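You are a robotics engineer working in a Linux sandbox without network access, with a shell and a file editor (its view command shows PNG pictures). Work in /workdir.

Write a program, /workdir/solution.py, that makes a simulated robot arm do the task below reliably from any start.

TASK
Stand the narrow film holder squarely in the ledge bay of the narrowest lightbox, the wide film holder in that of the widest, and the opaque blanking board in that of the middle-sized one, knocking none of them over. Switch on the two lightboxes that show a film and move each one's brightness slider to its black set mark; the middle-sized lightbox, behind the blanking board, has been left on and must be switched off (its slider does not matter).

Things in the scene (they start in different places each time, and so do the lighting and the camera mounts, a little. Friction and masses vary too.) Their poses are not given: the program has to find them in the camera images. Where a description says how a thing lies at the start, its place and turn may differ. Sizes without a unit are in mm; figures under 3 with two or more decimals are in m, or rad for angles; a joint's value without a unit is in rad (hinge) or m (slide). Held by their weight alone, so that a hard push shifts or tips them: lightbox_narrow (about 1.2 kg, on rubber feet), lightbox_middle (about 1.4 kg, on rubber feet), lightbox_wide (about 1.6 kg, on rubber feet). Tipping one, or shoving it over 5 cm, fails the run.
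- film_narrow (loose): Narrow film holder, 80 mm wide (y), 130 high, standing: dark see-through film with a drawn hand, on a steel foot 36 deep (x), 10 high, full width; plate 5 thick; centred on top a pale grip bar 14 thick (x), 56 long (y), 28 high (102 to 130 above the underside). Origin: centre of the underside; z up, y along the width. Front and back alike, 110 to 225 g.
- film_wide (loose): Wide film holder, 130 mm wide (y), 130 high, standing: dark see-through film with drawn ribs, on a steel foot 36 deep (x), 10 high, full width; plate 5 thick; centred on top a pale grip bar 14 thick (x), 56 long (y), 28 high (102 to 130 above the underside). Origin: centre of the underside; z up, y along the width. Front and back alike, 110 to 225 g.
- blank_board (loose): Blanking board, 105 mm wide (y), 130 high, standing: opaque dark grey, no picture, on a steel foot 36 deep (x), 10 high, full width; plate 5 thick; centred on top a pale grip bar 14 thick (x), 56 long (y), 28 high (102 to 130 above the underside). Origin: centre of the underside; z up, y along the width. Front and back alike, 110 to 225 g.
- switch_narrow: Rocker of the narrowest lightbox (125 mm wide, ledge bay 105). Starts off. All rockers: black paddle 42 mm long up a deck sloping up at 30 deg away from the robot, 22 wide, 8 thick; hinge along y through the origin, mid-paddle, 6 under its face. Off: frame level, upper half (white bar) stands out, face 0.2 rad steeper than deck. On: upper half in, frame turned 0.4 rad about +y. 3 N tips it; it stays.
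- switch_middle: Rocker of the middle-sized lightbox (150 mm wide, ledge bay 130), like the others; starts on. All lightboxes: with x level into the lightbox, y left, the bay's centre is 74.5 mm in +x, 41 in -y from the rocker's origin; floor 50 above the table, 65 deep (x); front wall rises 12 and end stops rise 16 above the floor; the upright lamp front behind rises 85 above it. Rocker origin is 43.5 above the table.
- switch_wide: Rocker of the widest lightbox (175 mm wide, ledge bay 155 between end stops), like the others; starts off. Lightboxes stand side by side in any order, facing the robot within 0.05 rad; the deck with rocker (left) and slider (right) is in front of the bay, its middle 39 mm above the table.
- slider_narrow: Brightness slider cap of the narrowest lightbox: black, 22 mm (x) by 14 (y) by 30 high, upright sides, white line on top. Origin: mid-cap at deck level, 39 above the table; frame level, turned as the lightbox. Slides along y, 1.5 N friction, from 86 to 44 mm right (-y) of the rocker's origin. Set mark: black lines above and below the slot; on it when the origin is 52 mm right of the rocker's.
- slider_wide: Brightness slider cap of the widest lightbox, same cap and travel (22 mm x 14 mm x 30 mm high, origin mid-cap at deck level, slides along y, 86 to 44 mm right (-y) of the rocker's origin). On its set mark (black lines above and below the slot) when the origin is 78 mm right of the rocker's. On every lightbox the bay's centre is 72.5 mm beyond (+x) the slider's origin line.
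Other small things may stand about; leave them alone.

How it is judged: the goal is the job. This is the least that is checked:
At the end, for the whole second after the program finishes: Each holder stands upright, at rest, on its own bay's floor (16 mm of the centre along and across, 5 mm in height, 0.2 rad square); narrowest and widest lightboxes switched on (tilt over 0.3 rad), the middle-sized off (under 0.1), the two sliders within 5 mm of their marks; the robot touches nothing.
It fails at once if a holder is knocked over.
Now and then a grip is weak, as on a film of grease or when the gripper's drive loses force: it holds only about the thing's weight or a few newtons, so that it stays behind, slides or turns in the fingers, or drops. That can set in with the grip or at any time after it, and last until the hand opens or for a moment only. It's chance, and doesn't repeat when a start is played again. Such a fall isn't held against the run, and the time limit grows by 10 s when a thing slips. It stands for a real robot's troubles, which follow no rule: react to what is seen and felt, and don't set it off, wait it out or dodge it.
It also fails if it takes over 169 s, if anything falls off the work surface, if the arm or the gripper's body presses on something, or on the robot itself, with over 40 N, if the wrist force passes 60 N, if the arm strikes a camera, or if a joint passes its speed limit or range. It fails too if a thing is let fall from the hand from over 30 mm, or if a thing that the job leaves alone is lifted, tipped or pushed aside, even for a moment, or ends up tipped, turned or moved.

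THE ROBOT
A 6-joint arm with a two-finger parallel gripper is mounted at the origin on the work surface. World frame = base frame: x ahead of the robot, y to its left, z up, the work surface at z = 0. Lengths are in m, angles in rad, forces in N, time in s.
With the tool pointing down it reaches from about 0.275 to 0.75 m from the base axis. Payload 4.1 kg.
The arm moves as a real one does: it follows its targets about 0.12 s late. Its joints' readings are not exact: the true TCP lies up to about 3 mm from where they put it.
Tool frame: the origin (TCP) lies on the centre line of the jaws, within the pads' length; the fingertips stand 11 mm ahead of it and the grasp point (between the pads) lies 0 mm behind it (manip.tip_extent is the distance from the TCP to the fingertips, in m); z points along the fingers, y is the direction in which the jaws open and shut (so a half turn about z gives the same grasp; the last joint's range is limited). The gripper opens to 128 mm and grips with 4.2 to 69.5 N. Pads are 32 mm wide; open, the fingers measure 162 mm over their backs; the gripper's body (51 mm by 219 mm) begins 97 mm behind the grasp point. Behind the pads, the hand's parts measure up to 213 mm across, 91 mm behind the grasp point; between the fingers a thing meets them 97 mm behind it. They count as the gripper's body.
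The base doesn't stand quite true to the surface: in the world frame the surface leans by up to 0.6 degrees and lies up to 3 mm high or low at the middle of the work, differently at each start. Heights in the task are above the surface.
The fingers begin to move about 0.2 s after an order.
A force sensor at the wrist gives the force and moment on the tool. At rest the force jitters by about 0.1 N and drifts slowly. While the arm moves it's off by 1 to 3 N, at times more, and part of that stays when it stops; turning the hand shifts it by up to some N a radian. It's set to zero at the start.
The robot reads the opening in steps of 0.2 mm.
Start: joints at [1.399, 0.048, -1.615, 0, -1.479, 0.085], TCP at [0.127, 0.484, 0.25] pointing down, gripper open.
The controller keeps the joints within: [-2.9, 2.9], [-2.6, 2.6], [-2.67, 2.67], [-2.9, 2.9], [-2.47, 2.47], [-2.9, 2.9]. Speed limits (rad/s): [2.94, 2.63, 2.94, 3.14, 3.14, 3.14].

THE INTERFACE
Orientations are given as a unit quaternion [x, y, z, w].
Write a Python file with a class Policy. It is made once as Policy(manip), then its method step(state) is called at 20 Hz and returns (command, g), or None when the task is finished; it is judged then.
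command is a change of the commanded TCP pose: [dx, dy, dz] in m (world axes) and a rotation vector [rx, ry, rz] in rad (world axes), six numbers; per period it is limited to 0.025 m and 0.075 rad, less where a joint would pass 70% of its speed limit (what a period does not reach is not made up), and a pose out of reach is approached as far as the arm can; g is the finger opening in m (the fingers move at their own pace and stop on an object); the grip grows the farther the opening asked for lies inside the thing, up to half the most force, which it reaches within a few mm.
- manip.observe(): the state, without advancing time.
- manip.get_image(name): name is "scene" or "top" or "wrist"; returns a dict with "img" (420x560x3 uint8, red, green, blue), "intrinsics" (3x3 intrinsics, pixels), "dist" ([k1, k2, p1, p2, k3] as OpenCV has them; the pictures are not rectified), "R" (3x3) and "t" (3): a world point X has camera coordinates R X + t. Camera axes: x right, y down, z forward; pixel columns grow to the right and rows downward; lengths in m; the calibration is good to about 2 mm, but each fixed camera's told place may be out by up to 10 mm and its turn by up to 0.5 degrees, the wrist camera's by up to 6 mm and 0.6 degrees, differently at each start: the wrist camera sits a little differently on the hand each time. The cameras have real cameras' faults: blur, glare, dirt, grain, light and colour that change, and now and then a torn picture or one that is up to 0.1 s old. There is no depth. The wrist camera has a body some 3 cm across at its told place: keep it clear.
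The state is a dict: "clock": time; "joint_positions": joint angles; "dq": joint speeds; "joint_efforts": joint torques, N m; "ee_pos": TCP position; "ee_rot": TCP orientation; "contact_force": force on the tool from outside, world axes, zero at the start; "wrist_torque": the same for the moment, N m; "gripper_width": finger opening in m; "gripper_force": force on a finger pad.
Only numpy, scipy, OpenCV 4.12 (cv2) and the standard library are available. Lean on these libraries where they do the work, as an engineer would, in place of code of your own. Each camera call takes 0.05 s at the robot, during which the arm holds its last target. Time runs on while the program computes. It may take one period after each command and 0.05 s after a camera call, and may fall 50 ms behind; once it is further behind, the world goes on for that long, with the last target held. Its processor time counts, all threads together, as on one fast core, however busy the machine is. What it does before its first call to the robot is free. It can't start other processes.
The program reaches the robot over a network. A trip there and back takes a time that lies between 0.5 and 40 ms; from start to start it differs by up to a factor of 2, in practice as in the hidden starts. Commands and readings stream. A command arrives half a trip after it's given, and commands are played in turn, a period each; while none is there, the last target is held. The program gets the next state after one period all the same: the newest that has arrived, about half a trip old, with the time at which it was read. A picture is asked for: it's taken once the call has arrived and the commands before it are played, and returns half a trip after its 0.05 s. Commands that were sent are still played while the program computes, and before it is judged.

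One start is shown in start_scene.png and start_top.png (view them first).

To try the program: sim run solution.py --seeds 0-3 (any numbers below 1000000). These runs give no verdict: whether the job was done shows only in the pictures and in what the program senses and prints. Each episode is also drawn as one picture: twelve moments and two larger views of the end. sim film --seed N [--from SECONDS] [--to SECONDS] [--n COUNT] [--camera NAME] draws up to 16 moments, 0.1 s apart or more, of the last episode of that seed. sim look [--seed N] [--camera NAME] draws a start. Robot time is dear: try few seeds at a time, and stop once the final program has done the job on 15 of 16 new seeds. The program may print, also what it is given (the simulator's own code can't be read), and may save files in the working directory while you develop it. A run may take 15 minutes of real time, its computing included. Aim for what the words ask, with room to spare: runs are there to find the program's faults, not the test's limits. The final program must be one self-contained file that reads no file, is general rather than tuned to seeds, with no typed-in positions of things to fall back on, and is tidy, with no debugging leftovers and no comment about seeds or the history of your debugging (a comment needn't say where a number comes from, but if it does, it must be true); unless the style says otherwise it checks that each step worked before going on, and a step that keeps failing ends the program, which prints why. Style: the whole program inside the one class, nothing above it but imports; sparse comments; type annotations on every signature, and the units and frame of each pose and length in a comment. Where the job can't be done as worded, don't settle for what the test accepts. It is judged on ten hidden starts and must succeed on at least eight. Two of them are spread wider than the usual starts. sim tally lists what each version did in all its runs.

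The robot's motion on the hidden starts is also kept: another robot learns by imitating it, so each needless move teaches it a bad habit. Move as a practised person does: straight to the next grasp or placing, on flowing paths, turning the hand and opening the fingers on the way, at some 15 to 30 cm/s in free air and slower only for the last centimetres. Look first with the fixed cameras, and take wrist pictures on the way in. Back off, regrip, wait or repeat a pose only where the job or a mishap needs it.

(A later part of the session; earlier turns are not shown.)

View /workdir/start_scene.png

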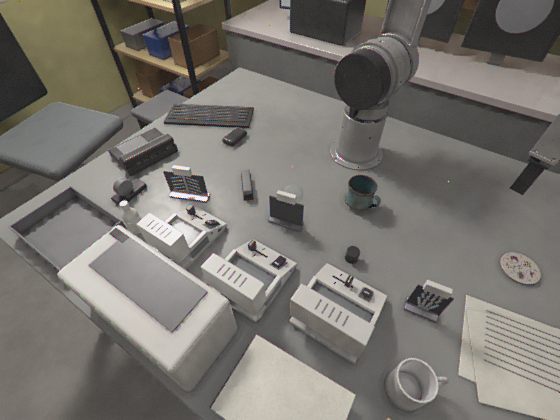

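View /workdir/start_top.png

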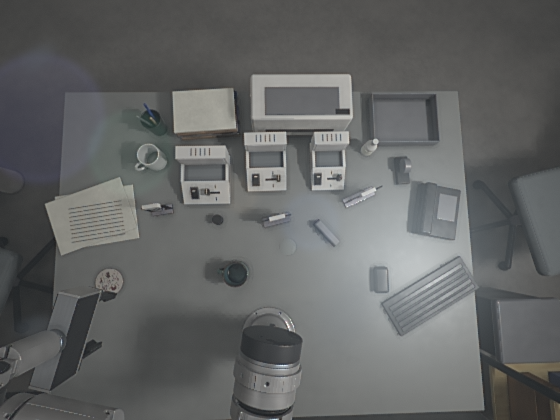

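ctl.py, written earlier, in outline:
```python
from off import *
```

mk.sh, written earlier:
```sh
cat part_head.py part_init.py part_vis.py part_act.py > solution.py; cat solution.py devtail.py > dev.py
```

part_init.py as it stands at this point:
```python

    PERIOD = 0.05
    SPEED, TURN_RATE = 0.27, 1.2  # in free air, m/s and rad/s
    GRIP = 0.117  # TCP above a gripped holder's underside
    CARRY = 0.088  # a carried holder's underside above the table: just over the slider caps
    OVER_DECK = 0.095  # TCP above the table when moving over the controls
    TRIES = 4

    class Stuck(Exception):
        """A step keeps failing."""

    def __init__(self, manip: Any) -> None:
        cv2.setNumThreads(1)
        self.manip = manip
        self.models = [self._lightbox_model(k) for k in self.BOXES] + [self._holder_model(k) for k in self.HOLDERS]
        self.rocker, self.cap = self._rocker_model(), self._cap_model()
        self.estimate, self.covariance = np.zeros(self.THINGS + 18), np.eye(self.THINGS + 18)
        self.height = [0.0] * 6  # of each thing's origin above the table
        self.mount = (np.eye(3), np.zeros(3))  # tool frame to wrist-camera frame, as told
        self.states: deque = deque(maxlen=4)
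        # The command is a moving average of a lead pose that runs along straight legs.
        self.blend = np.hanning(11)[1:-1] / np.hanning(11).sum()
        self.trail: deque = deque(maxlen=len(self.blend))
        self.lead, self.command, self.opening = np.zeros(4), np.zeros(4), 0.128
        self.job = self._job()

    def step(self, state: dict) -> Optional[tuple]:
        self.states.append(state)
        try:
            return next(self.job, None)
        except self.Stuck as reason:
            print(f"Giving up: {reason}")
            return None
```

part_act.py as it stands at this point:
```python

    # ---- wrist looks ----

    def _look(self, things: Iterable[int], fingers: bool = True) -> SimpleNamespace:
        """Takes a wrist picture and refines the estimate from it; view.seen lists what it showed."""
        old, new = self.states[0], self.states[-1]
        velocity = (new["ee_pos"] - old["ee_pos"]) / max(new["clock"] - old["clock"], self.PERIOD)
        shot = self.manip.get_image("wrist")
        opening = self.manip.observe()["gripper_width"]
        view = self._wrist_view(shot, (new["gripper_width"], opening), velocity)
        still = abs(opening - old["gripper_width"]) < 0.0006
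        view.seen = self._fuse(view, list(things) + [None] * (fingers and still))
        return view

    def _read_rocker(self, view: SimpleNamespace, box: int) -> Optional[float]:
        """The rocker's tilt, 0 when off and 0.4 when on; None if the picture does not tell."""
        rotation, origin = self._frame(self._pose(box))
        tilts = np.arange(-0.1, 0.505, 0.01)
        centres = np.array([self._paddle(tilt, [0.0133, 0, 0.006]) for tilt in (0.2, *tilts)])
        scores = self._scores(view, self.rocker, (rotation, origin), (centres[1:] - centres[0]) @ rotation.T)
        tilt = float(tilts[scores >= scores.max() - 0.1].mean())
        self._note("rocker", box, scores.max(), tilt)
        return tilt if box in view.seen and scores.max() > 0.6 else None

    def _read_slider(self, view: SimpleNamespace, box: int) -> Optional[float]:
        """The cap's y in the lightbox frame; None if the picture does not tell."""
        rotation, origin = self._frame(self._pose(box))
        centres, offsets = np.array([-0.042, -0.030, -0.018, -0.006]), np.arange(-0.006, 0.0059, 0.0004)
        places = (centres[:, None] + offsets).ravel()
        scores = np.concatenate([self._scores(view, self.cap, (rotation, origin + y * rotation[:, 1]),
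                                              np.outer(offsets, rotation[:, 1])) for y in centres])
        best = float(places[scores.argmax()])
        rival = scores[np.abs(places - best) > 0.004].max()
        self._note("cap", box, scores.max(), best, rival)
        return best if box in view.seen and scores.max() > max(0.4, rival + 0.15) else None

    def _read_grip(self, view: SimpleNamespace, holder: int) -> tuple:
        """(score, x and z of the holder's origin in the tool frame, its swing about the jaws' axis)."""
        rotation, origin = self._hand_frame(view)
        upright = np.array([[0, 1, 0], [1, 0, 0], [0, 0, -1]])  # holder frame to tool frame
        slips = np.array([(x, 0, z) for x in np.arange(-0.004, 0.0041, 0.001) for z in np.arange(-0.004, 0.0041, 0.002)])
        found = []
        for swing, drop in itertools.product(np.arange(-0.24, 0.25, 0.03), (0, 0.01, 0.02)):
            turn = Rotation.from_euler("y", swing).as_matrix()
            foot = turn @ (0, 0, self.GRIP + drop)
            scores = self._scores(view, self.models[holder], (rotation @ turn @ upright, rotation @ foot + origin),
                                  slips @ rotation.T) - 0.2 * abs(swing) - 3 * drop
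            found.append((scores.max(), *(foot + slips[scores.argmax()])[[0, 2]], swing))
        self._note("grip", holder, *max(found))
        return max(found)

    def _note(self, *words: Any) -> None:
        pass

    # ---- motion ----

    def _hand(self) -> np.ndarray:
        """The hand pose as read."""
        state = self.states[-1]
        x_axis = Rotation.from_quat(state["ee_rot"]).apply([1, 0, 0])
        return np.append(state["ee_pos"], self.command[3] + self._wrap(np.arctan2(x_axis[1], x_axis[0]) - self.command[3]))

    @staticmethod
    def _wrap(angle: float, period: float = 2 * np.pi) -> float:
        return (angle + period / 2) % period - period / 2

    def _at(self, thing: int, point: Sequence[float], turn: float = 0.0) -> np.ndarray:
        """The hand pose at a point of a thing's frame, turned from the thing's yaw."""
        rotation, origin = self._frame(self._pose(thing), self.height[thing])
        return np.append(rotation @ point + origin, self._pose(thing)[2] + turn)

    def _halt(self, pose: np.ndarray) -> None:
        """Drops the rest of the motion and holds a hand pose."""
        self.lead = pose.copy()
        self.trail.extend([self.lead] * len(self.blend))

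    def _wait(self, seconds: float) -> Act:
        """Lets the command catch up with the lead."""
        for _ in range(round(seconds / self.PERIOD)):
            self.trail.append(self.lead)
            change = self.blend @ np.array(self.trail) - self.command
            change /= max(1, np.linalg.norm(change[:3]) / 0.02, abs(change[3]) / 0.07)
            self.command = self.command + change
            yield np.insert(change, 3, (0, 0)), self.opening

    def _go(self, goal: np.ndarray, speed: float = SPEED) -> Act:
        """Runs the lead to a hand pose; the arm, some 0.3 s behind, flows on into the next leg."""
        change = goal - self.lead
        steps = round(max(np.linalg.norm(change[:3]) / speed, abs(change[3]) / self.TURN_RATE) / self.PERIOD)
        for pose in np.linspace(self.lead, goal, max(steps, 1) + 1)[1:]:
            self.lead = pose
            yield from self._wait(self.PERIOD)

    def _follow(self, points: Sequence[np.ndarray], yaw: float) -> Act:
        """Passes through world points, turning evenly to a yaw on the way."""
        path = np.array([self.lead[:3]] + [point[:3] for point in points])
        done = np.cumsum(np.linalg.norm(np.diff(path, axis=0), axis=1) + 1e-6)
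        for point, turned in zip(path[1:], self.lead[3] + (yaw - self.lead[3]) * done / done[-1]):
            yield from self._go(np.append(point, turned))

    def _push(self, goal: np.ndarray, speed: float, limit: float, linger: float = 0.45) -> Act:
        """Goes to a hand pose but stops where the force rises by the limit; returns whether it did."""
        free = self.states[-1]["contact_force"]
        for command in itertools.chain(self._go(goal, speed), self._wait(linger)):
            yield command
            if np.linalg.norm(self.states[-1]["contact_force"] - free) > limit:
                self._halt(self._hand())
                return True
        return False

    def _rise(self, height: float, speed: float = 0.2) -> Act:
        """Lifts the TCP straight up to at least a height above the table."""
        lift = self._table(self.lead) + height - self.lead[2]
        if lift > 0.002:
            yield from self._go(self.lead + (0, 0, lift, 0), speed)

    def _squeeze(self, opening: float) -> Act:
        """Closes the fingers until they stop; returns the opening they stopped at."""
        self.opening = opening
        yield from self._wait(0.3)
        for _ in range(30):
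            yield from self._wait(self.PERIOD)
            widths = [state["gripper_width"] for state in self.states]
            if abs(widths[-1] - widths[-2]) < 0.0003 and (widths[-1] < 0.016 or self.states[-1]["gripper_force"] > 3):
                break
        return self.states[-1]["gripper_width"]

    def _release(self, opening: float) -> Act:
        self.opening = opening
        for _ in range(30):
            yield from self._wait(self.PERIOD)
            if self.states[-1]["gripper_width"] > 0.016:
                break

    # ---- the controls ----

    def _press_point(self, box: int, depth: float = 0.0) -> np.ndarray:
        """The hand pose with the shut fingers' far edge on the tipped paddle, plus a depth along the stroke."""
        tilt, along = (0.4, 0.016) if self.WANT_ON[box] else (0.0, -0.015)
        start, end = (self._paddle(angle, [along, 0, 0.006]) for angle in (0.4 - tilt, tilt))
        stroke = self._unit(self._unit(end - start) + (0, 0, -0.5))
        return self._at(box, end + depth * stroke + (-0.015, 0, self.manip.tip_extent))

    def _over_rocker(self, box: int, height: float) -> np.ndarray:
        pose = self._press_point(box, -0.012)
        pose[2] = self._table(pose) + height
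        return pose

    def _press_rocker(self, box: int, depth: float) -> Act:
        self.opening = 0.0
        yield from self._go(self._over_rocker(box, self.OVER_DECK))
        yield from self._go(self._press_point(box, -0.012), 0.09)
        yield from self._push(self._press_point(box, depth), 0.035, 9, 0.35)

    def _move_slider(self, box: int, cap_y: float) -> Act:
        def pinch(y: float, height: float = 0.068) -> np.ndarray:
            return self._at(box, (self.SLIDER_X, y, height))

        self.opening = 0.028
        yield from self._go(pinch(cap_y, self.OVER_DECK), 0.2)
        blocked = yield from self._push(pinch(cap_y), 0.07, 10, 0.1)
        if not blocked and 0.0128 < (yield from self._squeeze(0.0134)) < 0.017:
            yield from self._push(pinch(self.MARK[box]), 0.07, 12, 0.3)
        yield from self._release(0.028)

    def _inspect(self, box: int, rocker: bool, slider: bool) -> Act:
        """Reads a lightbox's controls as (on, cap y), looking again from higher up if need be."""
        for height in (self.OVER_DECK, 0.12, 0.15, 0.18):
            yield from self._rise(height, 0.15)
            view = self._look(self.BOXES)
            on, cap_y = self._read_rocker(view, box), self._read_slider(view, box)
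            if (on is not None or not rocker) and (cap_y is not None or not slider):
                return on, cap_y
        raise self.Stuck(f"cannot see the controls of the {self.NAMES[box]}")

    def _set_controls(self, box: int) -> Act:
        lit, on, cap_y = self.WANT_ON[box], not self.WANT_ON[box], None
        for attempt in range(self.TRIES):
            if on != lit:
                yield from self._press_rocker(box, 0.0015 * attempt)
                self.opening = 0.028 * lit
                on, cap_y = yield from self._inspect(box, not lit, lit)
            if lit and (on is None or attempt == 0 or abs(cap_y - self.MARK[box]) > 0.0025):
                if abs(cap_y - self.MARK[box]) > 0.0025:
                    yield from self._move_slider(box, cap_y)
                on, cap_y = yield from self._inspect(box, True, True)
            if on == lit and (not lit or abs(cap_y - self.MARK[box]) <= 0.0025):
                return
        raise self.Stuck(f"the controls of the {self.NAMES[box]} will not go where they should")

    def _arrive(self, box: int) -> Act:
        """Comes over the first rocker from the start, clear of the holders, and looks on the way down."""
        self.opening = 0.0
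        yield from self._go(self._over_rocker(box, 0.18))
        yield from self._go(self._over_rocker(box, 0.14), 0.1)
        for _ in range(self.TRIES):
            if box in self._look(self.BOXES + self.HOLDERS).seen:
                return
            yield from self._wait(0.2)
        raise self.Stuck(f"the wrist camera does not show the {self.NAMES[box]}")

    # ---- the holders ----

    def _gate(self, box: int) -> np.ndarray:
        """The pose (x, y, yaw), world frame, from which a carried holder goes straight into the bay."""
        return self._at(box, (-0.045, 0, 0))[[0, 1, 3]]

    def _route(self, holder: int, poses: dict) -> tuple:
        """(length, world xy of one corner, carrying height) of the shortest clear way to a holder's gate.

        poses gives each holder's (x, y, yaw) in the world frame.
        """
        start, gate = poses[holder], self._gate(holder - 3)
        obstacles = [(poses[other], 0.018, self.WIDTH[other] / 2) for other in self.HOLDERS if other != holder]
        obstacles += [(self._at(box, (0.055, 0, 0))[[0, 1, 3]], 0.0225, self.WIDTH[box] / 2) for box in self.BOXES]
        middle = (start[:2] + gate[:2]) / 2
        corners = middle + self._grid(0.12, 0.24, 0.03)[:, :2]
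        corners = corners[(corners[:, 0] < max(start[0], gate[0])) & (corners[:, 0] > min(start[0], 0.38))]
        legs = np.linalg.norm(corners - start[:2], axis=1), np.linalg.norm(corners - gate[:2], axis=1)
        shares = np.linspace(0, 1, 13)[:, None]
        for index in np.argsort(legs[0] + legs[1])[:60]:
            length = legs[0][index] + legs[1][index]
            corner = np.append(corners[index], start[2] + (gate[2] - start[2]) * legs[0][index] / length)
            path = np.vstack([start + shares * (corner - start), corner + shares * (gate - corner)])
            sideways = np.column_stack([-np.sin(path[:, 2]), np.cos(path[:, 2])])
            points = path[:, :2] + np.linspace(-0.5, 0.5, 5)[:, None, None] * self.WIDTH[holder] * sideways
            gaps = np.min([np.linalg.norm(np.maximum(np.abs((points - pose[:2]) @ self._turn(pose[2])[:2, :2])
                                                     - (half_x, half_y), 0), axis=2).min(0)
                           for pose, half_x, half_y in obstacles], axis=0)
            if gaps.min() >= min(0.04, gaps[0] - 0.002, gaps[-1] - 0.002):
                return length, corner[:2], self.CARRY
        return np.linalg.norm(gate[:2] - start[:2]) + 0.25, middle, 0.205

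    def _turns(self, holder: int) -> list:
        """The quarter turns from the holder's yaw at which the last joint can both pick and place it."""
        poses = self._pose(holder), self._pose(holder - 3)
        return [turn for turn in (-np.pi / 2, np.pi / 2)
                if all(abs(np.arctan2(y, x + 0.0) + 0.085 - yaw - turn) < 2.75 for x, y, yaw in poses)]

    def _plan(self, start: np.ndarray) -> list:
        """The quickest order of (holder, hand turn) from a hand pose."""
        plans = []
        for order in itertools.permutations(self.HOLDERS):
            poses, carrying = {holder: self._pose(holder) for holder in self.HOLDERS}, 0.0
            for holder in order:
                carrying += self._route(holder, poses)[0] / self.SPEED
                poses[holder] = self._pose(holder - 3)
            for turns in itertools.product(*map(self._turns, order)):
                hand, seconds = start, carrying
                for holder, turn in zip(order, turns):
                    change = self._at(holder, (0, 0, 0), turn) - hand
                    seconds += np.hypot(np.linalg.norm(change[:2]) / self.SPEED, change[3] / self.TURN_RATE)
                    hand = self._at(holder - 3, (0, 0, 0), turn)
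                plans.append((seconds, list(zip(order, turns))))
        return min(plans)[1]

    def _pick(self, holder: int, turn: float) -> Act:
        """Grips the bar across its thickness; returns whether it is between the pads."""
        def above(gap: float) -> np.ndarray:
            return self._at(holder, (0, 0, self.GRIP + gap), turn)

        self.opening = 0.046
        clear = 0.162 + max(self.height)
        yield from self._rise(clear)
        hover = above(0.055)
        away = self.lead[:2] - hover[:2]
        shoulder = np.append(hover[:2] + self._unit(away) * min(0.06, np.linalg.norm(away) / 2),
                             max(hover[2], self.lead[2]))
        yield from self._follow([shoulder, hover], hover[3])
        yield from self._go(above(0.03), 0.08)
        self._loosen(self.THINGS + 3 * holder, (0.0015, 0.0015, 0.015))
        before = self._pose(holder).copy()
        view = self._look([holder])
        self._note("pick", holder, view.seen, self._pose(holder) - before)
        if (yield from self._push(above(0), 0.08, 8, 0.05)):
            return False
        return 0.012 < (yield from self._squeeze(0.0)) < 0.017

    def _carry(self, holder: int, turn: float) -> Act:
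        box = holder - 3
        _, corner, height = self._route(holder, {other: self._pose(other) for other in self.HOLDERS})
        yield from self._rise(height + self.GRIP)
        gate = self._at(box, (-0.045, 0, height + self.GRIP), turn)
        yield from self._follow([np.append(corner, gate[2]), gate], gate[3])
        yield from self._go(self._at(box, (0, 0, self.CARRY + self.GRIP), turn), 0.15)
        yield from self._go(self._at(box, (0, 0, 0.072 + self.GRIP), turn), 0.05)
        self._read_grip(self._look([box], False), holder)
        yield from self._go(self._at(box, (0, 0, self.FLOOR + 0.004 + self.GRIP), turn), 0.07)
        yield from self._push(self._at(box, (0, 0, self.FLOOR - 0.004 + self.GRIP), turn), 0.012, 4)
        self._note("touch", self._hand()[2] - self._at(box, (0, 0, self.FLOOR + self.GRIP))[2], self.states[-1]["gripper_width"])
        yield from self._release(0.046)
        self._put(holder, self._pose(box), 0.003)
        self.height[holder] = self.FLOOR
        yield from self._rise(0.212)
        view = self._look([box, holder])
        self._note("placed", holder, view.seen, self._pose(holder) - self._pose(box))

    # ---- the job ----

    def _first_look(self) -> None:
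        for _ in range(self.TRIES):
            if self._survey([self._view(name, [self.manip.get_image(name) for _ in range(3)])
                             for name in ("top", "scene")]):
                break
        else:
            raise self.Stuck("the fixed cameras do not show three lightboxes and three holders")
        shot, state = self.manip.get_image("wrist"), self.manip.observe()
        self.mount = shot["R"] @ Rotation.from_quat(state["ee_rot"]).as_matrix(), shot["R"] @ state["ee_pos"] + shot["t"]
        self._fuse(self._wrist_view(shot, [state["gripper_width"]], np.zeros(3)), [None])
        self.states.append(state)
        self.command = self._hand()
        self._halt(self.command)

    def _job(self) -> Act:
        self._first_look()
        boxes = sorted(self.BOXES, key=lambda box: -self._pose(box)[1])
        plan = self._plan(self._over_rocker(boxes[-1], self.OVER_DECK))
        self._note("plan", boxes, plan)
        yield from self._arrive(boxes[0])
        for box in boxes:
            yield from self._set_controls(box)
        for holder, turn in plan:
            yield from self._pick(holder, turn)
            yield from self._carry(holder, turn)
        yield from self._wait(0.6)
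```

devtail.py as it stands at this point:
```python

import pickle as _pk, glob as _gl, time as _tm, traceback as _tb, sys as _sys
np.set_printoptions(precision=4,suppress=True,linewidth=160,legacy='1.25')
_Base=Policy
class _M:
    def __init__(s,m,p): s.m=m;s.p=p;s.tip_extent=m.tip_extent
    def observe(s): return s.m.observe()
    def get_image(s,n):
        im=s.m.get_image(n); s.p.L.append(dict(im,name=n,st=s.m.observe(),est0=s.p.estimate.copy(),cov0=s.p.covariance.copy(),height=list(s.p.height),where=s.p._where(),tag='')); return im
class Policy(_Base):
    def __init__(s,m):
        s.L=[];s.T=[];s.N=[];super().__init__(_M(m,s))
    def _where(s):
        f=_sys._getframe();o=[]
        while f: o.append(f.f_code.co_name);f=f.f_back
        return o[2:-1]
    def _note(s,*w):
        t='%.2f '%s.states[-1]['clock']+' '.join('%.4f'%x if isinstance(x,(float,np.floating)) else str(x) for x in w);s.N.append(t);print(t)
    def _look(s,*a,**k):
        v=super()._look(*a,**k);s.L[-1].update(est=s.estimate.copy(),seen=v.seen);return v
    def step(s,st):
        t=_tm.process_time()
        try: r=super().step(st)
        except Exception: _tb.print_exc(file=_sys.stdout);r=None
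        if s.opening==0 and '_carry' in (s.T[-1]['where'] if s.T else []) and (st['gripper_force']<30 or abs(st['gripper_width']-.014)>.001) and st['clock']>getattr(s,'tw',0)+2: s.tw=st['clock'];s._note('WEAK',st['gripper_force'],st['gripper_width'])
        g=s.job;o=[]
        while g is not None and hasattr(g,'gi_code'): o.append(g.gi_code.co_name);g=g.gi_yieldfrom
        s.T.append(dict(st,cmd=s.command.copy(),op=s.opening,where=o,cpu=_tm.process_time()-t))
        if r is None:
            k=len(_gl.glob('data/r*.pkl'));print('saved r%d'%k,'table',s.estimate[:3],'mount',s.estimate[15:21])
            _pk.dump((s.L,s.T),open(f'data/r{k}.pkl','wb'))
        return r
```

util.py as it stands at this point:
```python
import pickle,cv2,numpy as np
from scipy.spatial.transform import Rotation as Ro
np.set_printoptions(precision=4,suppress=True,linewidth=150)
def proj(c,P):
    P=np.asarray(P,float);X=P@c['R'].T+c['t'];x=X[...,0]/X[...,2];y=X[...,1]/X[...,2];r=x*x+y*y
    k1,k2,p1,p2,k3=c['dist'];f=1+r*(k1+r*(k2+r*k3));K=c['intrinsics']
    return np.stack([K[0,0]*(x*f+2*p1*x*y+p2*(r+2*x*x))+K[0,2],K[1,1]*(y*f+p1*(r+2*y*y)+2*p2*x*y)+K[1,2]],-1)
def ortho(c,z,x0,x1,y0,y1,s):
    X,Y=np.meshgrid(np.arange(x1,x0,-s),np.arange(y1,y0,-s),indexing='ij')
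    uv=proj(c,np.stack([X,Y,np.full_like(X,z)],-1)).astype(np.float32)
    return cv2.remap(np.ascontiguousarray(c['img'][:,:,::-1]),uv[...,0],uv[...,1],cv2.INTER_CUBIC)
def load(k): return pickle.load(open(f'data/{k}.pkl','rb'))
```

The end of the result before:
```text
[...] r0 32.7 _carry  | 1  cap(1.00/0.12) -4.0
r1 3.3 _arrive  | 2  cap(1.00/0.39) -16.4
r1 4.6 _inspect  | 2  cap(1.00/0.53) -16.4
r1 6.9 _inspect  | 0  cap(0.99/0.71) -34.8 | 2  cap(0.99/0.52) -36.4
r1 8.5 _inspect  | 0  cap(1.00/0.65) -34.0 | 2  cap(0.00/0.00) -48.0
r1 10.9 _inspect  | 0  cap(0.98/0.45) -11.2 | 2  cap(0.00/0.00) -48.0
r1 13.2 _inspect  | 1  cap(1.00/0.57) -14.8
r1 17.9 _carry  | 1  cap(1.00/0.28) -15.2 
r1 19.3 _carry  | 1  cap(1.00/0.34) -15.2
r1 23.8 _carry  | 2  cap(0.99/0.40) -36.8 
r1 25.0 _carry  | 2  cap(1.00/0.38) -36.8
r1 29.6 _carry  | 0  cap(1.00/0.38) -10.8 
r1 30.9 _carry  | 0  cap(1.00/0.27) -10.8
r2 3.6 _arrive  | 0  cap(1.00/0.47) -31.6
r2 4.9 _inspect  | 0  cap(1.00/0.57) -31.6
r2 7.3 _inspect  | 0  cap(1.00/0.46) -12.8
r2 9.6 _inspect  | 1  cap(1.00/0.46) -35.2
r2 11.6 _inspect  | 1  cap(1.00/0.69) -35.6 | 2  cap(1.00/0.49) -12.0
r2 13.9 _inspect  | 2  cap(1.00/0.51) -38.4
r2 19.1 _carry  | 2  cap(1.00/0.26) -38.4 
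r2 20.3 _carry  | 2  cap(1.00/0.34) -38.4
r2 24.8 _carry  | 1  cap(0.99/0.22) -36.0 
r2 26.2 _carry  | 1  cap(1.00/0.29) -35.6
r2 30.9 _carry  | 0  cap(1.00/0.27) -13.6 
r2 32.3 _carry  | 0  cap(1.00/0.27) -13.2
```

```bash
cd /workdir; python3 - <<'E'
s=open('part_init.py').read()
s=s.replace("CARRY = 0.088  # a carried holder's underside above the table: just over the slider caps","CARRY = 0.092  # a carried holder's underside above the table; clears the slider caps")
s=s.replace("    TRIES = 4\n","    OVER_HOLDERS = 0.166  # TCP above the table when passing holders that stand on it\n    TRIES = 4\n")
open('part_init.py','w').write(s)
s=open('part_act.py').read()
s=s.replace("max(0.4, rival + 0.15)","max(0.7, rival + 0.08)")
a=s.index('    def _read_grip');b=s.index('    def _note')
s=s[:a]+'''    def _read_foot(self, view: SimpleNamespace, holder: int) -> float:
        """How far a held holder's foot has swung along the tool's x axis; 0 if the picture does not tell."""
        rotation, origin = self._hand_frame(view)
        end, top = 500 * self.WIDTH[holder], 1000 * self.GRIP - 10
        lines = [line for y in (-16, 7) for line in
                 self._patch([(end, y, top), (end, y + 9, top), (0, y + 9, top), (0, y, top)], 1, (0,))]
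        lines += self._patch([(end, -2, top), (end, 2, top), (0, 2, top), (0, -2, top)], -1, (1, 3))[:0]
        swings = np.arange(-0.03, 0.0301, 0.0005)
        scores = self._scores(view, self._edges(lines, [], 1), (rotation, origin), np.outer(swings, rotation[:, 0]))
        scores -= 10 * np.abs(swings)
        self._note("foot", holder, scores.max(), swings[scores.argmax()], scores[np.abs(swings) < 0.005].max())
        return float(swings[scores.argmax()]) if scores.max() > 0.5 else 0.0

'''.replace('''        lines += self._patch([(end, -2, top), (end, 2, top), (0, 2, top), (0, -2, top)], -1, (1, 3))[:0]\n''','')+s[b:]
a=s.index('    # ---- the controls')
s=s[:a]+'''    def _route(self, start: np.ndarray, goal: np.ndarray, width: float, holders: Iterable[tuple]) -> tuple:
        """(length, world xy of its one corner) of the shortest low way between two poses (x, y, yaw).

        The mover has the given width and is as deep as a holder's foot. It keeps clear of the lamps
        and of the holders, given as (holder, pose). The corner is None if there is no such way.
        """
        obstacles = [(pose, 0.018, self.WIDTH[holder] / 2) for holder, pose in holders]
        obstacles += [(self._at(box, (0.055, 0, 0))[[0, 1, 3]], 0.0225, self.WIDTH[box] / 2) for box in self.BOXES]
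        corners = (start[:2] + goal[:2]) / 2 + self._grid(0.12, 0.24, 0.03)[:, :2]
        corners = corners[corners[:, 0] > min(start[0], 0.38) - 0.01]
        legs = np.linalg.norm(corners - start[:2], axis=1), np.linalg.norm(corners - goal[:2], axis=1)
        lengths = legs[0] + legs[1] + 0.01 * np.abs(legs[0] - legs[1]) + 1e-9
        shares = np.linspace(0, 1, 13)[:, None]
        for index in np.argsort(lengths)[:60]:
            corner = np.append(corners[index], start[2] + (goal[2] - start[2]) * legs[0][index] / lengths[index])
            path = np.vstack([start + shares * (corner - start), corner + shares * (goal - corner)])
            sideways = np.column_stack([-np.sin(path[:, 2]), np.cos(path[:, 2])])
            points = path[:, :2] + np.linspace(-0.5, 0.5, 5)[:, None, None] * width * sideways
            gaps = np.array([np.linalg.norm(np.maximum(np.abs((points - pose[:2]) @ self._turn(pose[2])[:2, :2])
                                                       - (half_x, half_y), 0), axis=2).min(0)
                             for pose, half_x, half_y in obstacles])
            if np.all(gaps.min(1) >= np.minimum(0.038, gaps[:, [0, -1]].min(1) - 0.002)):
                return lengths[index], corner[:2]
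        return lengths.min() + 0.25, None

    # ---- the controls ----

    def _press_point(self, box: int, depth: float) -> np.ndarray:
        """The hand pose with the shut fingers' far edge on the tipped paddle, plus a depth along the stroke."""
        tilt, along = (0.4, 0.016) if self.WANT_ON[box] else (0.0, -0.015)
        start, end = (self._paddle(angle, [along, 0, 0.006]) for angle in (0.4 - tilt, tilt))
        stroke = self._unit(self._unit(end - start) + (0, 0, -0.5))
        return self._at(box, end + depth * stroke + (-0.014, 0, self.manip.tip_extent))

    def _over_rocker(self, box: int, height: float) -> np.ndarray:
        pose = self._press_point(box, -0.012)
        pose[2] = self._table(pose) + height
        return pose

    def _arrive(self, box: int) -> Act:
        """Comes over the first rocker from the start, clear of the holders, and looks on the way down."""
        self.opening = 0.0
        yield from self._go(self._over_rocker(box, 0.18))
        yield from self._go(self._over_rocker(box, 0.14), 0.1)
        for _ in range(self.TRIES):
            if box in self._look(self.BOXES + self.HOLDERS).seen:
                return
            yield from self._wait(0.2)
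        raise self.Stuck(f"the wrist camera does not show the {self.NAMES[box]}")

    def _press_rocker(self, box: int, force: float) -> Act:
        """Tips the paddle until its stop is felt; friction would leave it half way."""
        self.opening = 0.0
        goal = self._over_rocker(box, self.OVER_DECK)
        if np.linalg.norm(goal[:2] - self.lead[:2]) > 0.03:
            holders = [(holder, self._pose(holder)) for holder in self.HOLDERS]
            corner = self._route(self.lead[[0, 1, 3]], goal[[0, 1, 3]], 0.05, holders)[1]
            if corner is None:
                yield from self._rise(self.OVER_HOLDERS)
                yield from self._go(self._over_rocker(box, self.OVER_HOLDERS))
            else:
                yield from self._follow([np.append(corner, goal[2]), goal], goal[3])
        yield from self._go(goal, 0.15)
        yield from self._go(self._press_point(box, -0.012), 0.09)
        yield from self._go(self._press_point(box, -0.003), 0.04)
        felt = yield from self._push(self._press_point(box, 0.007), 0.015, force)
        self._note("stop", felt, self._hand() - self._press_point(box, 0))

    def _move_slider(self, box: int, cap_y: float) -> Act:
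        """Pinches the cap lightly and takes it to the mark."""
        def pinch(y: float, height: float = 0.068) -> np.ndarray:
            return self._at(box, (self.SLIDER_X, y, height))

        self.opening = 0.028
        yield from self._go(pinch(cap_y, self.OVER_DECK), 0.2)
        blocked = yield from self._push(pinch(cap_y), 0.055, 8, 0.1)
        if not blocked and (yield from self._squeeze(0.0136)) < 0.017:
            yield from self._push(pinch(self.MARK[box]), 0.07, 20, 0.3)
        yield from self._release(0.028)

    def _inspect(self, box: int, rocker: bool, slider: bool) -> Act:
        """Reads (tilt, cap y) while lifting off, and again from higher up if a wanted one is not seen."""
        for height in (self.OVER_DECK, 0.11, 0.13, 0.15, 0.18, 0.21):
            yield from self._rise(height, 0.15)
            view = self._look(self.BOXES)
            tilt, cap_y = self._read_rocker(view, box), self._read_slider(view, box)
            if (tilt is not None or not rocker) and (cap_y is not None or not slider):
                return tilt, cap_y
            yield from self._wait(0.2)
        raise self.Stuck(f"cannot see the controls of the {self.NAMES[box]}")

    def _set_controls(self, box: int) -> Act:
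        lit, switched, cap_y = self.WANT_ON[box], False, self.MARK[box]
        for attempt in range(self.TRIES):
            if not switched:
                yield from self._press_rocker(box, 11 + 3 * attempt)
                self.opening = 0.028 * lit
            if lit and attempt == 0:
                _, cap_y = yield from self._inspect(box, False, True)
            if lit and abs(cap_y - self.MARK[box]) > 0.003:
                yield from self._rise(self.OVER_DECK)
                yield from self._move_slider(box, cap_y)
            tilt, cap_y = yield from self._inspect(box, True, lit)
            switched = tilt > 0.335 if lit else tilt < 0.065
            if switched and (not lit or abs(cap_y - self.MARK[box]) <= 0.003):
                return
        raise self.Stuck(f"the controls of the {self.NAMES[box]} will not go where they should")

    # ---- the holders ----

    def _way_to_bay(self, holder: int, poses: dict) -> tuple:
        """The route to the front of a holder's bay, given every holder's pose."""
        gate = self._at(holder - 3, (-0.045, 0, 0))[[0, 1, 3]]
        return self._route(poses[holder], gate, self.WIDTH[holder], [item for item in poses.items() if item[0] != holder])

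    def _turns(self, holder: int) -> list:
        """The quarter turns from the holder's yaw at which the last joint can both pick and place it."""
        poses = self._pose(holder), self._pose(holder - 3)
        return [turn for turn in (-np.pi / 2, np.pi / 2)
                if all(abs(np.arctan2(y, x) + 0.085 - yaw - turn) < 2.75 for x, y, yaw in poses)]

    def _plan(self, start: np.ndarray) -> list:
        """The quickest order of (holder, hand turn) from a hand pose."""
        plans = []
        for order in itertools.permutations(self.HOLDERS):
            poses, carrying = {holder: self._pose(holder) for holder in self.HOLDERS}, 0.0
            for holder in order:
                carrying += self._way_to_bay(holder, poses)[0] / self.SPEED
                poses[holder] = self._pose(holder - 3)
            for turns in itertools.product(*map(self._turns, order)):
                hand, seconds = start, carrying
                for holder, turn in zip(order, turns):
                    change = self._at(holder, (0, 0, 0), turn) - hand
                    seconds += np.hypot(np.linalg.norm(change[:2]) / self.SPEED, change[3] / self.TURN_RATE)
                    hand = self._at(holder - 3, (0, 0, 0), turn)
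                plans.append((seconds, list(zip(order, turns))))
        return min(plans)[1]

    def _pick(self, holder: int, turn: float) -> Act:
        """Grips the bar across its thickness; returns whether it is between the pads."""
        def above(gap: float) -> np.ndarray:
            return self._at(holder, (0, 0, self.GRIP + gap), turn)

        self.opening = 0.046
        hover = above(0.055)
        away = self.lead[:2] - hover[:2]
        if np.linalg.norm(away) > 0.02:
            yield from self._rise(self.OVER_HOLDERS + max(self.height))
        shoulder = np.append(hover[:2] + self._unit(away) * min(0.06, np.linalg.norm(away) / 2),
                             max(hover[2], self.lead[2]))
        yield from self._follow([shoulder, hover], hover[3])
        yield from self._go(above(0.03), 0.08)
        self._loosen(self.THINGS + 3 * holder, (0.0015, 0.0015, 0.015))
        before = self._pose(holder).copy()
        view = self._look([holder])
        self._note("pick", holder, view.seen, self._pose(holder) - before)
        if (yield from self._push(above(0), 0.075, 8, 0.05)):
            return False
        for _ in range(self.TRIES):
            if not 0.012 < (yield from self._squeeze(0.0)) < 0.017:
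                return False
            if self.states[-1]["gripper_force"] > 15:
                break
            self._note("REGRIP", self.states[-1]["gripper_force"])
            yield from self._release(0.026)
        return True

    def _carry(self, holder: int, turn: float) -> Act:
        """Takes the gripped holder to its bay and lowers it until the floor is felt."""
        def in_bay(x: float, height: float) -> np.ndarray:
            return self._at(box, (x, -swing * np.sign(turn), height + self.GRIP), turn)

        box, swing = holder - 3, 0.0
        if self.height[holder]:
            yield from self._rise(0.078 + self.GRIP)
        else:
            corner = self._way_to_bay(holder, {other: self._pose(other) for other in self.HOLDERS})[1]
            gate = in_bay(-0.045, 0.21 if corner is None else self.CARRY)
            yield from self._rise(gate[2] - self._table(gate), 0.18)
            yield from self._follow([gate] if corner is None else [np.append(corner, gate[2]), gate], gate[3])
            yield from self._go(in_bay(-0.045 if corner is None else 0, self.CARRY), 0.15)
            yield from self._go(in_bay(0, self.CARRY), 0.15)
        yield from self._go(in_bay(0, 0.078), 0.05)
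        swing = self._read_foot(self._look([box], False), holder)
        if abs(swing) > 0.005:
            yield from self._go(in_bay(0, 0.078), 0.05)
        if not (yield from self._push(in_bay(0, self.FLOOR + 0.005), 0.05, 5, 0)):
            yield from self._push(in_bay(0, self.FLOOR - 0.005), 0.013, 4)

    def _while_held(self, action: Act) -> Act:
        """Runs an action but stops at once if the fingers close on nothing; returns whether it ended held."""
        for command in action:
            yield command
            if self.states[-1]["gripper_width"] < 0.011:
                self._halt(np.maximum(self.command, (-9, -9, self._hand()[2], -9)))
                return False
        return True

    def _find_again(self, views: Sequence[SimpleNamespace], holder: int, place: np.ndarray, reach: float) -> bool:
        """Searches around a pose for the holder standing on the table or in its bay, and takes it from there."""
        box, model, found = holder - 3, self.models[holder], []
        shifts, fine = self._grid(0.016, 0.016, 0.002), self._grid(0.004, 0.004, 0.001)
        if np.linalg.norm(place[:2] - self._pose(box)[:2]) < reach + 0.03:
            yaws = self._pose(box)[2] + np.arange(-0.3, 0.31, 0.1)
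            found.append((*self._search(views, model, self._pose(box), yaws, shifts, self.FLOOR), self.FLOOR))
        for tile in self._grid(reach, reach, 0.032)[:, :2] + place[:2]:
            if reach and not self._taken(tile, holder):
                found.append((*self._search(views, model, tile, place[2] + np.arange(-0.75, 0.8, 0.15), shifts), 0.0))
        score, pose, height = max(
            ((*self._search(views, model, pose, pose[2] + np.arange(-0.075, 0.08, 0.025), fine, height), height)
             for _, pose, height in sorted(found, key=lambda item: -item[0])[:4]),
            key=lambda item: item[0], default=(0.0, place, 0.0))
        self._note("find", holder, score, height, pose - place)
        if score < 0.3:
            return False
        self._put(holder, np.append(pose[:2], self._wrap(pose[2], np.pi)), 0.003)
        self.height[holder] = height
        return True

    def _taken(self, place: np.ndarray, holder: int) -> bool:
        """Whether a world xy lies in a lightbox or at another holder."""
        return (any(np.all(np.abs(place - self._pose(box)[:2] + (0.017, 0)) < (0.095, self.WIDTH[box] / 2))
                    for box in self.BOXES)
                or any(np.linalg.norm(place - self._pose(other)[:2]) < 0.035 for other in self.HOLDERS if other != holder))

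    def _recover(self, holder: int, place: np.ndarray) -> Act:
        """Looks from above for a holder that left the hand at a pose (x, y, yaw)."""
        self.opening = 0.07
        for height, reach in ((0.185, 0.032), (0.24, 0.096), (0.3, 0.16)):
            near_bay = np.linalg.norm(place[:2] - self._pose(holder - 3)[:2]) < 0.12
            height = max(height, self.OVER_HOLDERS + max(max(self.height), near_bay * self.FLOOR))
            yield from self._rise(height)
            back = self._turn(self.lead[3])[:2, 0] * reach / 2
            yield from self._go(np.append(place[:2] - back, self.lead[2:]), 0.2)
            yield from self._wait(0.5)
            if self._find_again([self._look(self.BOXES)], holder, place, reach):
                return
        raise self.Stuck(f"the {self.NAMES[holder]} slipped and is not standing where it can be seen")

    def _seated(self, holder: int) -> bool:
        offset = self._pose(holder) - self._pose(holder - 3)
        return self.height[holder] > 0 and np.abs(offset[:2]).max() < 0.011 and abs(offset[2]) < 0.12

    def _shelve(self, holder: int, turn: float) -> Act:
        box = holder - 3
        for _ in range(self.TRIES + 2):
            held = (yield from self._pick(holder, turn)) and (yield from self._while_held(self._carry(holder, turn)))
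            hand = self._hand()
            place = np.append(hand[:2], hand[3] - turn)
            self._note("end", held, hand[2] - self._at(box, (0, 0, self.FLOOR + self.GRIP))[2])
            yield from self._release(0.046)
            if held:
                on_floor = abs(hand[2] - self._at(box, (0, 0, self.FLOOR + self.GRIP))[2]) < 0.0045
                self._put(holder, place, 0.003)
                self.height[holder] = self.FLOOR
                yield from self._rise(self.OVER_HOLDERS + self.FLOOR)
                held = self._find_again([self._look([box])], holder, place, 0) or on_floor
            if not held:
                yield from self._recover(holder, place)
            if self._seated(holder):
                return
            turn = min(self._turns(holder), key=lambda option: abs(self._pose(holder)[2] + option - self.lead[3]))
        raise self.Stuck(f"the {self.NAMES[holder]} will not stand in its bay")

'''+s[s.index('    # ---- the job'):]
s=s.replace('''            yield from self._pick(holder, turn)
            yield from self._carry(holder, turn)
''','''            yield from self._shelve(holder, turn)
''')
open('part_act.py','w').write(s)
s=open('devtail.py').read()
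s=s.replace("s.L=[];s.T=[];","s.k=len(_gl.glob('data/r*.pkl'));s.f=open(f'data/r{s.k}.pkl','wb');print('log r%d'%s.k);s.nl=0;s.L=[];s.T=[];")
a=s.index("        if r is None:")
s=s[:a]+'''        _pk.dump((s.L[s.nl:],s.T[-1:]),s.f);s.f.flush();s.nl=len(s.L)
        return r
'''
open('devtail.py','w').write(s)
s=open('util.py').read()
s=s.replace("def load(k): return pickle.load(open(f'data/{k}.pkl','rb'))",'''def load(k):
    f=open(f'data/{k}.pkl','rb');L=[];T=[]
    while True:
        try: a,b=pickle.load(f)
        except Exception: return L,T
        L+=a;T+=b''')
open('util.py','w').write(s)
E
sh mk.sh; cat > c3.py <<'E'
from ctl import *
for r in sys.argv[1:]:
    for p,v,l in views(r):
        p._note=lambda *a:print(r,a)
        if l['st']['gripper_force']>20: p._read_foot(v,[b for b in v.seen if b in (0,1,2)][0]+3)
        elif l['where'][2] in ('_carry','_shelve'):
            b=[b for b in v.seen if b in (0,1,2)][0];p._find_again([v],b+3,p._pose(b).copy(),0)
        elif l['where'][2]=='_pick':
            h=v.seen[0];t=time.time();p._find_again([v],h,p._pose(h).copy(),.032);print(time.time()-t)
E
python3 c3.py r0 r1 r2
```

```text
r0 ('find', 3, np.float32(0.5332704), 0.0, array([ 0.   ,  0.   , -0.025]))
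0.34829115867614746
r0 ('foot', 3, np.float32(0.9470488), np.float64(-0.0014999999999999736), np.float32(0.9470488))
r0 ('find', 3, np.float32(0.45247874), 0.05, array([ 0.003, -0.002,  0.05 ]))
r0 ('find', 5, np.float32(0.531024), 0.0, array([0.   , 0.001, 0.   ]))
0.23261713981628418
r0 ('foot', 5, np.float32(0.9505013), np.float64(2.7755575615628914e-17), np.float32(0.9505013))
r0 ('find', 5, np.float32(0.36501008), 0.05, array([0.003, 0.012, 0.   ]))
r0 ('find', 4, np.float32(0.5154002), 0.0, array([ 0.   ,  0.   , -0.025]))
0.27625489234924316
r0 ('foot', 4, np.float32(0.87847215), np.float64(-0.0034999999999999754), np.float32(0.87847215))
r0 ('find', 4, np.float32(0.40012264), 0.05, array([ 0.001, -0.001,  0.   ]))
r1 ('find', 4, np.float32(0.47035742), 0.0, array([0., 0., 0.]))
0.40242862701416016
r1 ('foot', 4, np.float32(0.9417363), np.float64(0.001500000000000029), np.float32(0.9417363))
r1 ('find', 4, np.float32(0.44256768), 0.05, array([ 0.   , -0.002,  0.   ]))
r1 ('find', 5, np.float32(0.590816), 0.0, array([0., 0., 0.]))
0.3945479393005371
r1 ('foot', 5, np.float32(0.9688081), np.float64(-0.0009999999999999731), np.float32(0.9688081))
r1 ('find', 5, np.float32(0.52537614), 0.05, array([-0.002,  0.001,  0.   ]))
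r1 ('find', 3, np.float32(0.54216415), 0.0, array([0., 0., 0.]))
0.2621886730194092
r1 ('foot', 3, np.float32(0.96448827), np.float64(2.7755575615628914e-17), np.float32(0.96448827))
r1 ('find', 3, np.float32(0.6613758), 0.05, array([-0.001,  0.001,  0.   ]))
r2 ('find', 5, np.float32(0.6028769), 0.0, array([-0.001,  0.002,  0.   ]))
0.3569049835205078
r2 ('foot', 5, np.float32(0.85472006), np.float64(-0.0009999999999999731), np.float32(0.85472006))
r2 ('find', 5, np.float32(0.5182927), 0.05, array([-0.001, -0.002,  0.025]))
r2 ('find', 4, np.float32(0.61312735), 0.0, array([0.   , 0.001, 0.   ]))
0.3570704460144043
r2 ('foot', 4, np.float32(0.75178653), np.float64(0.02350000000000005), np.float32(0.72794104))
r2 ('find', 4, np.float32(0.4703169), 0.05, array([ 0.   , -0.002,  0.   ]))
r2 ('find', 3, np.float32(0.5200049), 0.0, array([ 0.001, -0.002,  0.   ]))
0.3313791751861572
r2 ('foot', 3, np.float32(0.9605049), np.float64(-0.0009999999999999731), np.float32(0.9605049))
r2 ('find', 3, np.float32(0.5431056), 0.05, array([ 0.   , -0.002,  0.   ]))
```

```bash
cd /workdir; python3 - <<'E'
s=open('part_act.py').read()
a=s.index('    def _read_foot');b=s.index('    def _note')
s=s[:a]+'''    def _read_foot(self, view: SimpleNamespace, holder: int, most: float) -> Optional[float]:
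        """How far a held holder's foot has swung along the tool's x axis, up to most; None if not seen."""
        rotation, origin = self._hand_frame(view)
        end, top = 500 * self.WIDTH[holder], 1000 * self.GRIP - 10  # mm, tool frame
        lines = [self._patch([(end, y, top), (end, y + 9, top), (0, y + 9, top), (0, y, top)], 1)[0] for y in (-16, 7)]
        swings = np.arange(-0.03, most, 0.0005)
        scores = self._scores(view, self._edges(lines, [], 1), (rotation, origin), np.outer(swings, rotation[:, 0]))
        self._note("foot", holder, scores.max(), swings[scores.argmax()], np.abs(scores[np.abs(swings) < 0.0045]).max())
        if np.abs(scores[np.abs(swings) < 0.0045]).max() > 0.45:
            return 0.0
        return float(swings[scores.argmax()]) if scores.max() > 0.6 else None

'''+s[b:]
a=s.index('        yield from self._go(in_bay(0, 0.078), 0.05)\n        swing');b=s.index('    def _find_again')
s=s[:a]+'''        for swing in (0.0, 0.014):  # a foot swung over the pale end stop shows only once the hand backs off
            yield from self._go(in_bay(0, 0.078), 0.05)
            seen = self._read_foot(self._look([box], False), holder, swing + 0.01)
            if seen is not None:
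                break
        swing = seen or 0.0
        if np.linalg.norm(in_bay(0, 0.078)[:2] - self.lead[:2]) > 0.004:
            yield from self._go(in_bay(0, 0.078), 0.05)
        felt = ((yield from self._push(in_bay(0, self.FLOOR + 0.005), 0.05, 5, 0))
                or (yield from self._push(in_bay(0, self.FLOOR - 0.006), 0.013, 4)))
        self._note("touch", felt, self._hand()[2] - in_bay(0, self.FLOOR)[2])
        return felt and abs(self._hand()[2] - in_bay(0, self.FLOOR)[2]) < 0.005

    def _while_held(self, action: Act) -> Act:
        """Runs an action and returns its result, but stops at once if the fingers close on nothing."""
        while self.states[-1]["gripper_width"] > 0.011:
            try:
                yield next(action)
            except StopIteration as end:
                return end.value
        self._halt(self.command + (0, 0, max(0.0, self._hand()[2] - self.command[2]), 0))
        return False

'''+s[b:]
s=s.replace('''lowers it until the floor is felt."""''','''lowers it; returns whether the floor was felt where it should be."""''')
a=s.index('            held = (yield from self._pick');b=s.index('            if self._seated(holder)')
s=s[:a]+'''            placed = (yield from self._pick(holder, turn)) and (yield from self._while_held(self._carry(holder, turn)))
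            place = self._hand()[[0, 1, 3]] - (0, 0, turn)
            yield from self._release(0.046)
            if placed:
                self._put(holder, self._pose(holder - 3), 0.003)
                self.height[holder] = self.FLOOR
                yield from self._rise(self.OVER_HOLDERS + self.FLOOR)
                return
            self._note("MISHAP", holder, self._hand())
            yield from self._recover(holder, place)
'''+s[b:]
s=s.replace('''    def _shelve(self, holder: int, turn: float) -> Act:
        box = holder - 3
''','''    def _shelve(self, holder: int, turn: float) -> Act:
''').replace("if reach and not self._taken","if not self._taken")
open('part_act.py','w').write(s)
s=open('devtail.py').read()
s=s.replace("'_carry' in","'_while_held' in")
open('devtail.py','w').write(s)
E
sh mk.sh; for s in 0 2 3 5; do sim run dev.py --seeds $s | grep -v '0.[01][0-9]* 0.[12][0-9]*$'; done
```

```text
seed 0: ran (36.42 s, 0.77 s of it while the program computed)
  peaks (forces smoothed over 0.04 s; joint_speed as a share of its limit): {'wrist_N': 21.72, 'joint_speed': 0.36}
  printed:
    log r3
    1.13 plan [2, 1, 0] [(5, 1.5707963267948966), (3, 1.5707963267948966), (4, 1.5707963267948966)]
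    4.58 stop True [ 0.0011  0.0009  0.0006 -0.    ]
    4.78 cap 2 0.9169 -0.0076 0.5324
    7.29 rocker 2 0.9604 0.3950
    7.29 cap 2 0.9934 -0.0364 0.4897
    9.04 stop True [-0.      0.0009 -0.0005  0.001 ]
    9.34 rocker 1 0.9930 -0.0400
    9.34 cap 1 0.9944 -0.0172 0.4463
    11.09 stop True [ 0.0007  0.0011 -0.0004  0.0008]
    11.29 cap 0 0.9879 -0.0312 0.7879
    13.80 rocker 0 0.9696 0.4150
    13.80 cap 0 0.9922 -0.0104 0.4964
    15.50 pick 5 [5, None] [ 0.0004 -0.0002  0.0123]
    16.85 WEAK 21.5266 0.0139
    18.80 foot 5 0.9909 0.0005 0.9909
    19.76 touch True 0.0038
    21.41 pick 3 [3, None] [-0.0003 -0.0003 -0.0128]
    25.41 foot 3 0.9815 0.0075 0.9609
    26.51 touch True 0.0025
    28.76 pick 4 [4, None] [0.0015 0.0004 0.0208]
    32.82 foot 4 0.9790 0.0025 0.9790
    34.02 touch True 0.0012
seed 0 drawn, picture: /workdir/pics/film_22_0.png
1 run
seed 2: ran (21.82 s, 0.78 s of it while the program computed)
  peaks (forces smoothed over 0.04 s; joint_speed as a share of its limit): {'wrist_N': 26.2, 'joint_speed': 0.19}
  printed:
    log r4
    1.09 plan [0, 1, 2] [(3, -1.5707963267948966), (4, -1.5707963267948966), (5, -1.5707963267948966)]
    4.71 stop True [ 0.002   0.0005 -0.0006 -0.0001]
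    4.91 cap 0 0.9924 -0.0352 0.6707
    7.51 rocker 0 0.9671 0.4350
    7.51 cap 0 0.9867 -0.0108 0.5160
    9.51 stop True [ 0.0002  0.0011 -0.001   0.001 ]
    9.81 rocker 1 0.9888 -0.0150
    9.81 cap 1 0.9974 -0.0400 0.6210
    11.97 stop True [ 0.005   0.0006 -0.003   0.001 ]
    12.17 cap 2 0.9940 -0.0156 0.3883
    14.62 rocker 2 0.9687 0.4050
    14.62 cap 2 0.9914 -0.0336 0.4039
    16.57 rocker 2 0.9727 0.4100
    16.57 cap 2 0.9920 -0.0328 0.4082
    18.52 rocker 2 0.9736 0.4000
    18.52 cap 2 0.9928 -0.0328 0.4052
    20.48 rocker 2 0.9730 0.3950
    20.48 cap 2 0.9922 -0.0328 0.4064
    Giving up: the controls of the wide lightbox will not go where they should
seed 2 drawn, picture: /workdir/pics/film_23_2.png
1 run
seed 3: ran (36.18 s, 0.9 s of it while the program computed)
  peaks (forces smoothed over 0.04 s; joint_speed as a share of its limit): {'wrist_N': 22.73, 'joint_speed': 0.27}
  printed:
    log r5
    1.21 plan [2, 0, 1] [(4, -1.5707963267948966), (5, -1.5707963267948966), (3, -1.5707963267948966)]
    5.17 stop True [ 0.0051  0.0007 -0.0039 -0.    ]
    5.37 cap 2 0.9981 -0.0164 0.4718
    7.82 rocker 2 0.9654 0.4050
    7.82 cap 2 0.9884 -0.0384 0.7699
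    9.72 stop True [ 0.0046  0.0011 -0.0042  0.    ]
    9.97 cap 0 0.9975 -0.0340 0.5965
    12.57 rocker 0 0.9562 0.4250
    12.57 cap 0 0.9884 -0.0132 0.6574
    15.03 stop True [ 0.0006  0.0009 -0.0031  0.0008]
    15.38 rocker 1 0.9934 0.0200
    15.38 cap 1 0.9977 -0.0148 0.3623
    17.12 pick 4 [4, None] [-0.0021  0.001   0.0201]
    20.23 foot 4 0.9531 0.0000 0.9531
    21.43 touch True 0.0015
    23.52 pick 5 [5, None] [-0.0014 -0.0025 -0.0028]
    26.43 foot 5 0.9670 -0.0030 0.9670
    27.53 touch True 0.0025
    29.08 pick 3 [3, None] [-0.0008 -0.0005  0.0049]
    32.68 foot 3 0.9844 0.0000 0.9844
    33.78 touch True 0.0028
seed 3 drawn, picture: /workdir/pics/film_24_3.png
1 run
seed 5: ran (34.96 s, 1.08 s of it while the program computed)
  peaks (forces smoothed over 0.04 s; joint_speed as a share of its limit): {'wrist_N': 24.18, 'joint_speed': 0.46}
  printed:
    log r6
    1.38 plan [1, 2, 0] [(3, 1.5707963267948966), (5, 1.5707963267948966), (4, 1.5707963267948966)]
    5.24 stop True [-0.      0.0003 -0.0001  0.0002]
    5.54 rocker 1 0.9907 -0.0350
    7.55 stop True [ 0.0012  0.0005 -0.0013  0.0009]
    7.75 cap 2 0.8162 -0.0052 0.4030
    10.30 rocker 2 0.9746 0.4100
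    10.30 cap 2 0.9866 -0.0368 0.4789
    11.85 stop True [ 0.0005  0.0006 -0.0011  0.0011]
    12.05 cap 0 0.9947 -0.0324 0.7147
    14.55 rocker 0 0.9519 0.4150
    14.55 cap 0 0.9920 -0.0132 0.4067
    16.35 pick 3 [3, None] [ 0.0008  0.0002 -0.0008]
    19.05 foot 3 0.9783 0.0035 0.9783
    20.31 touch True 0.0003
    22.26 pick 5 [5, None] [-0.0003 -0.0017  0.0158]
    25.11 foot 5 0.9762 0.0015 0.9762
    26.21 touch True 0.0019
    28.41 pick 4 [4, None] [-0.0004 -0.0008 -0.0042]
    29.66 WEAK 18.4299 0.0139
    31.11 foot 4 0.9754 0.0060 0.9443
    31.96 touch True 0.0058
    32.21 MISHAP 4 [0.6511 0.1848 0.1731 1.5233]
    33.01 find 4 0.4835 0.0500 [-0.0009  0.0038  0.0245]
seed 5 drawn, picture: /workdir/pics/film_25_5.png
1 run
```

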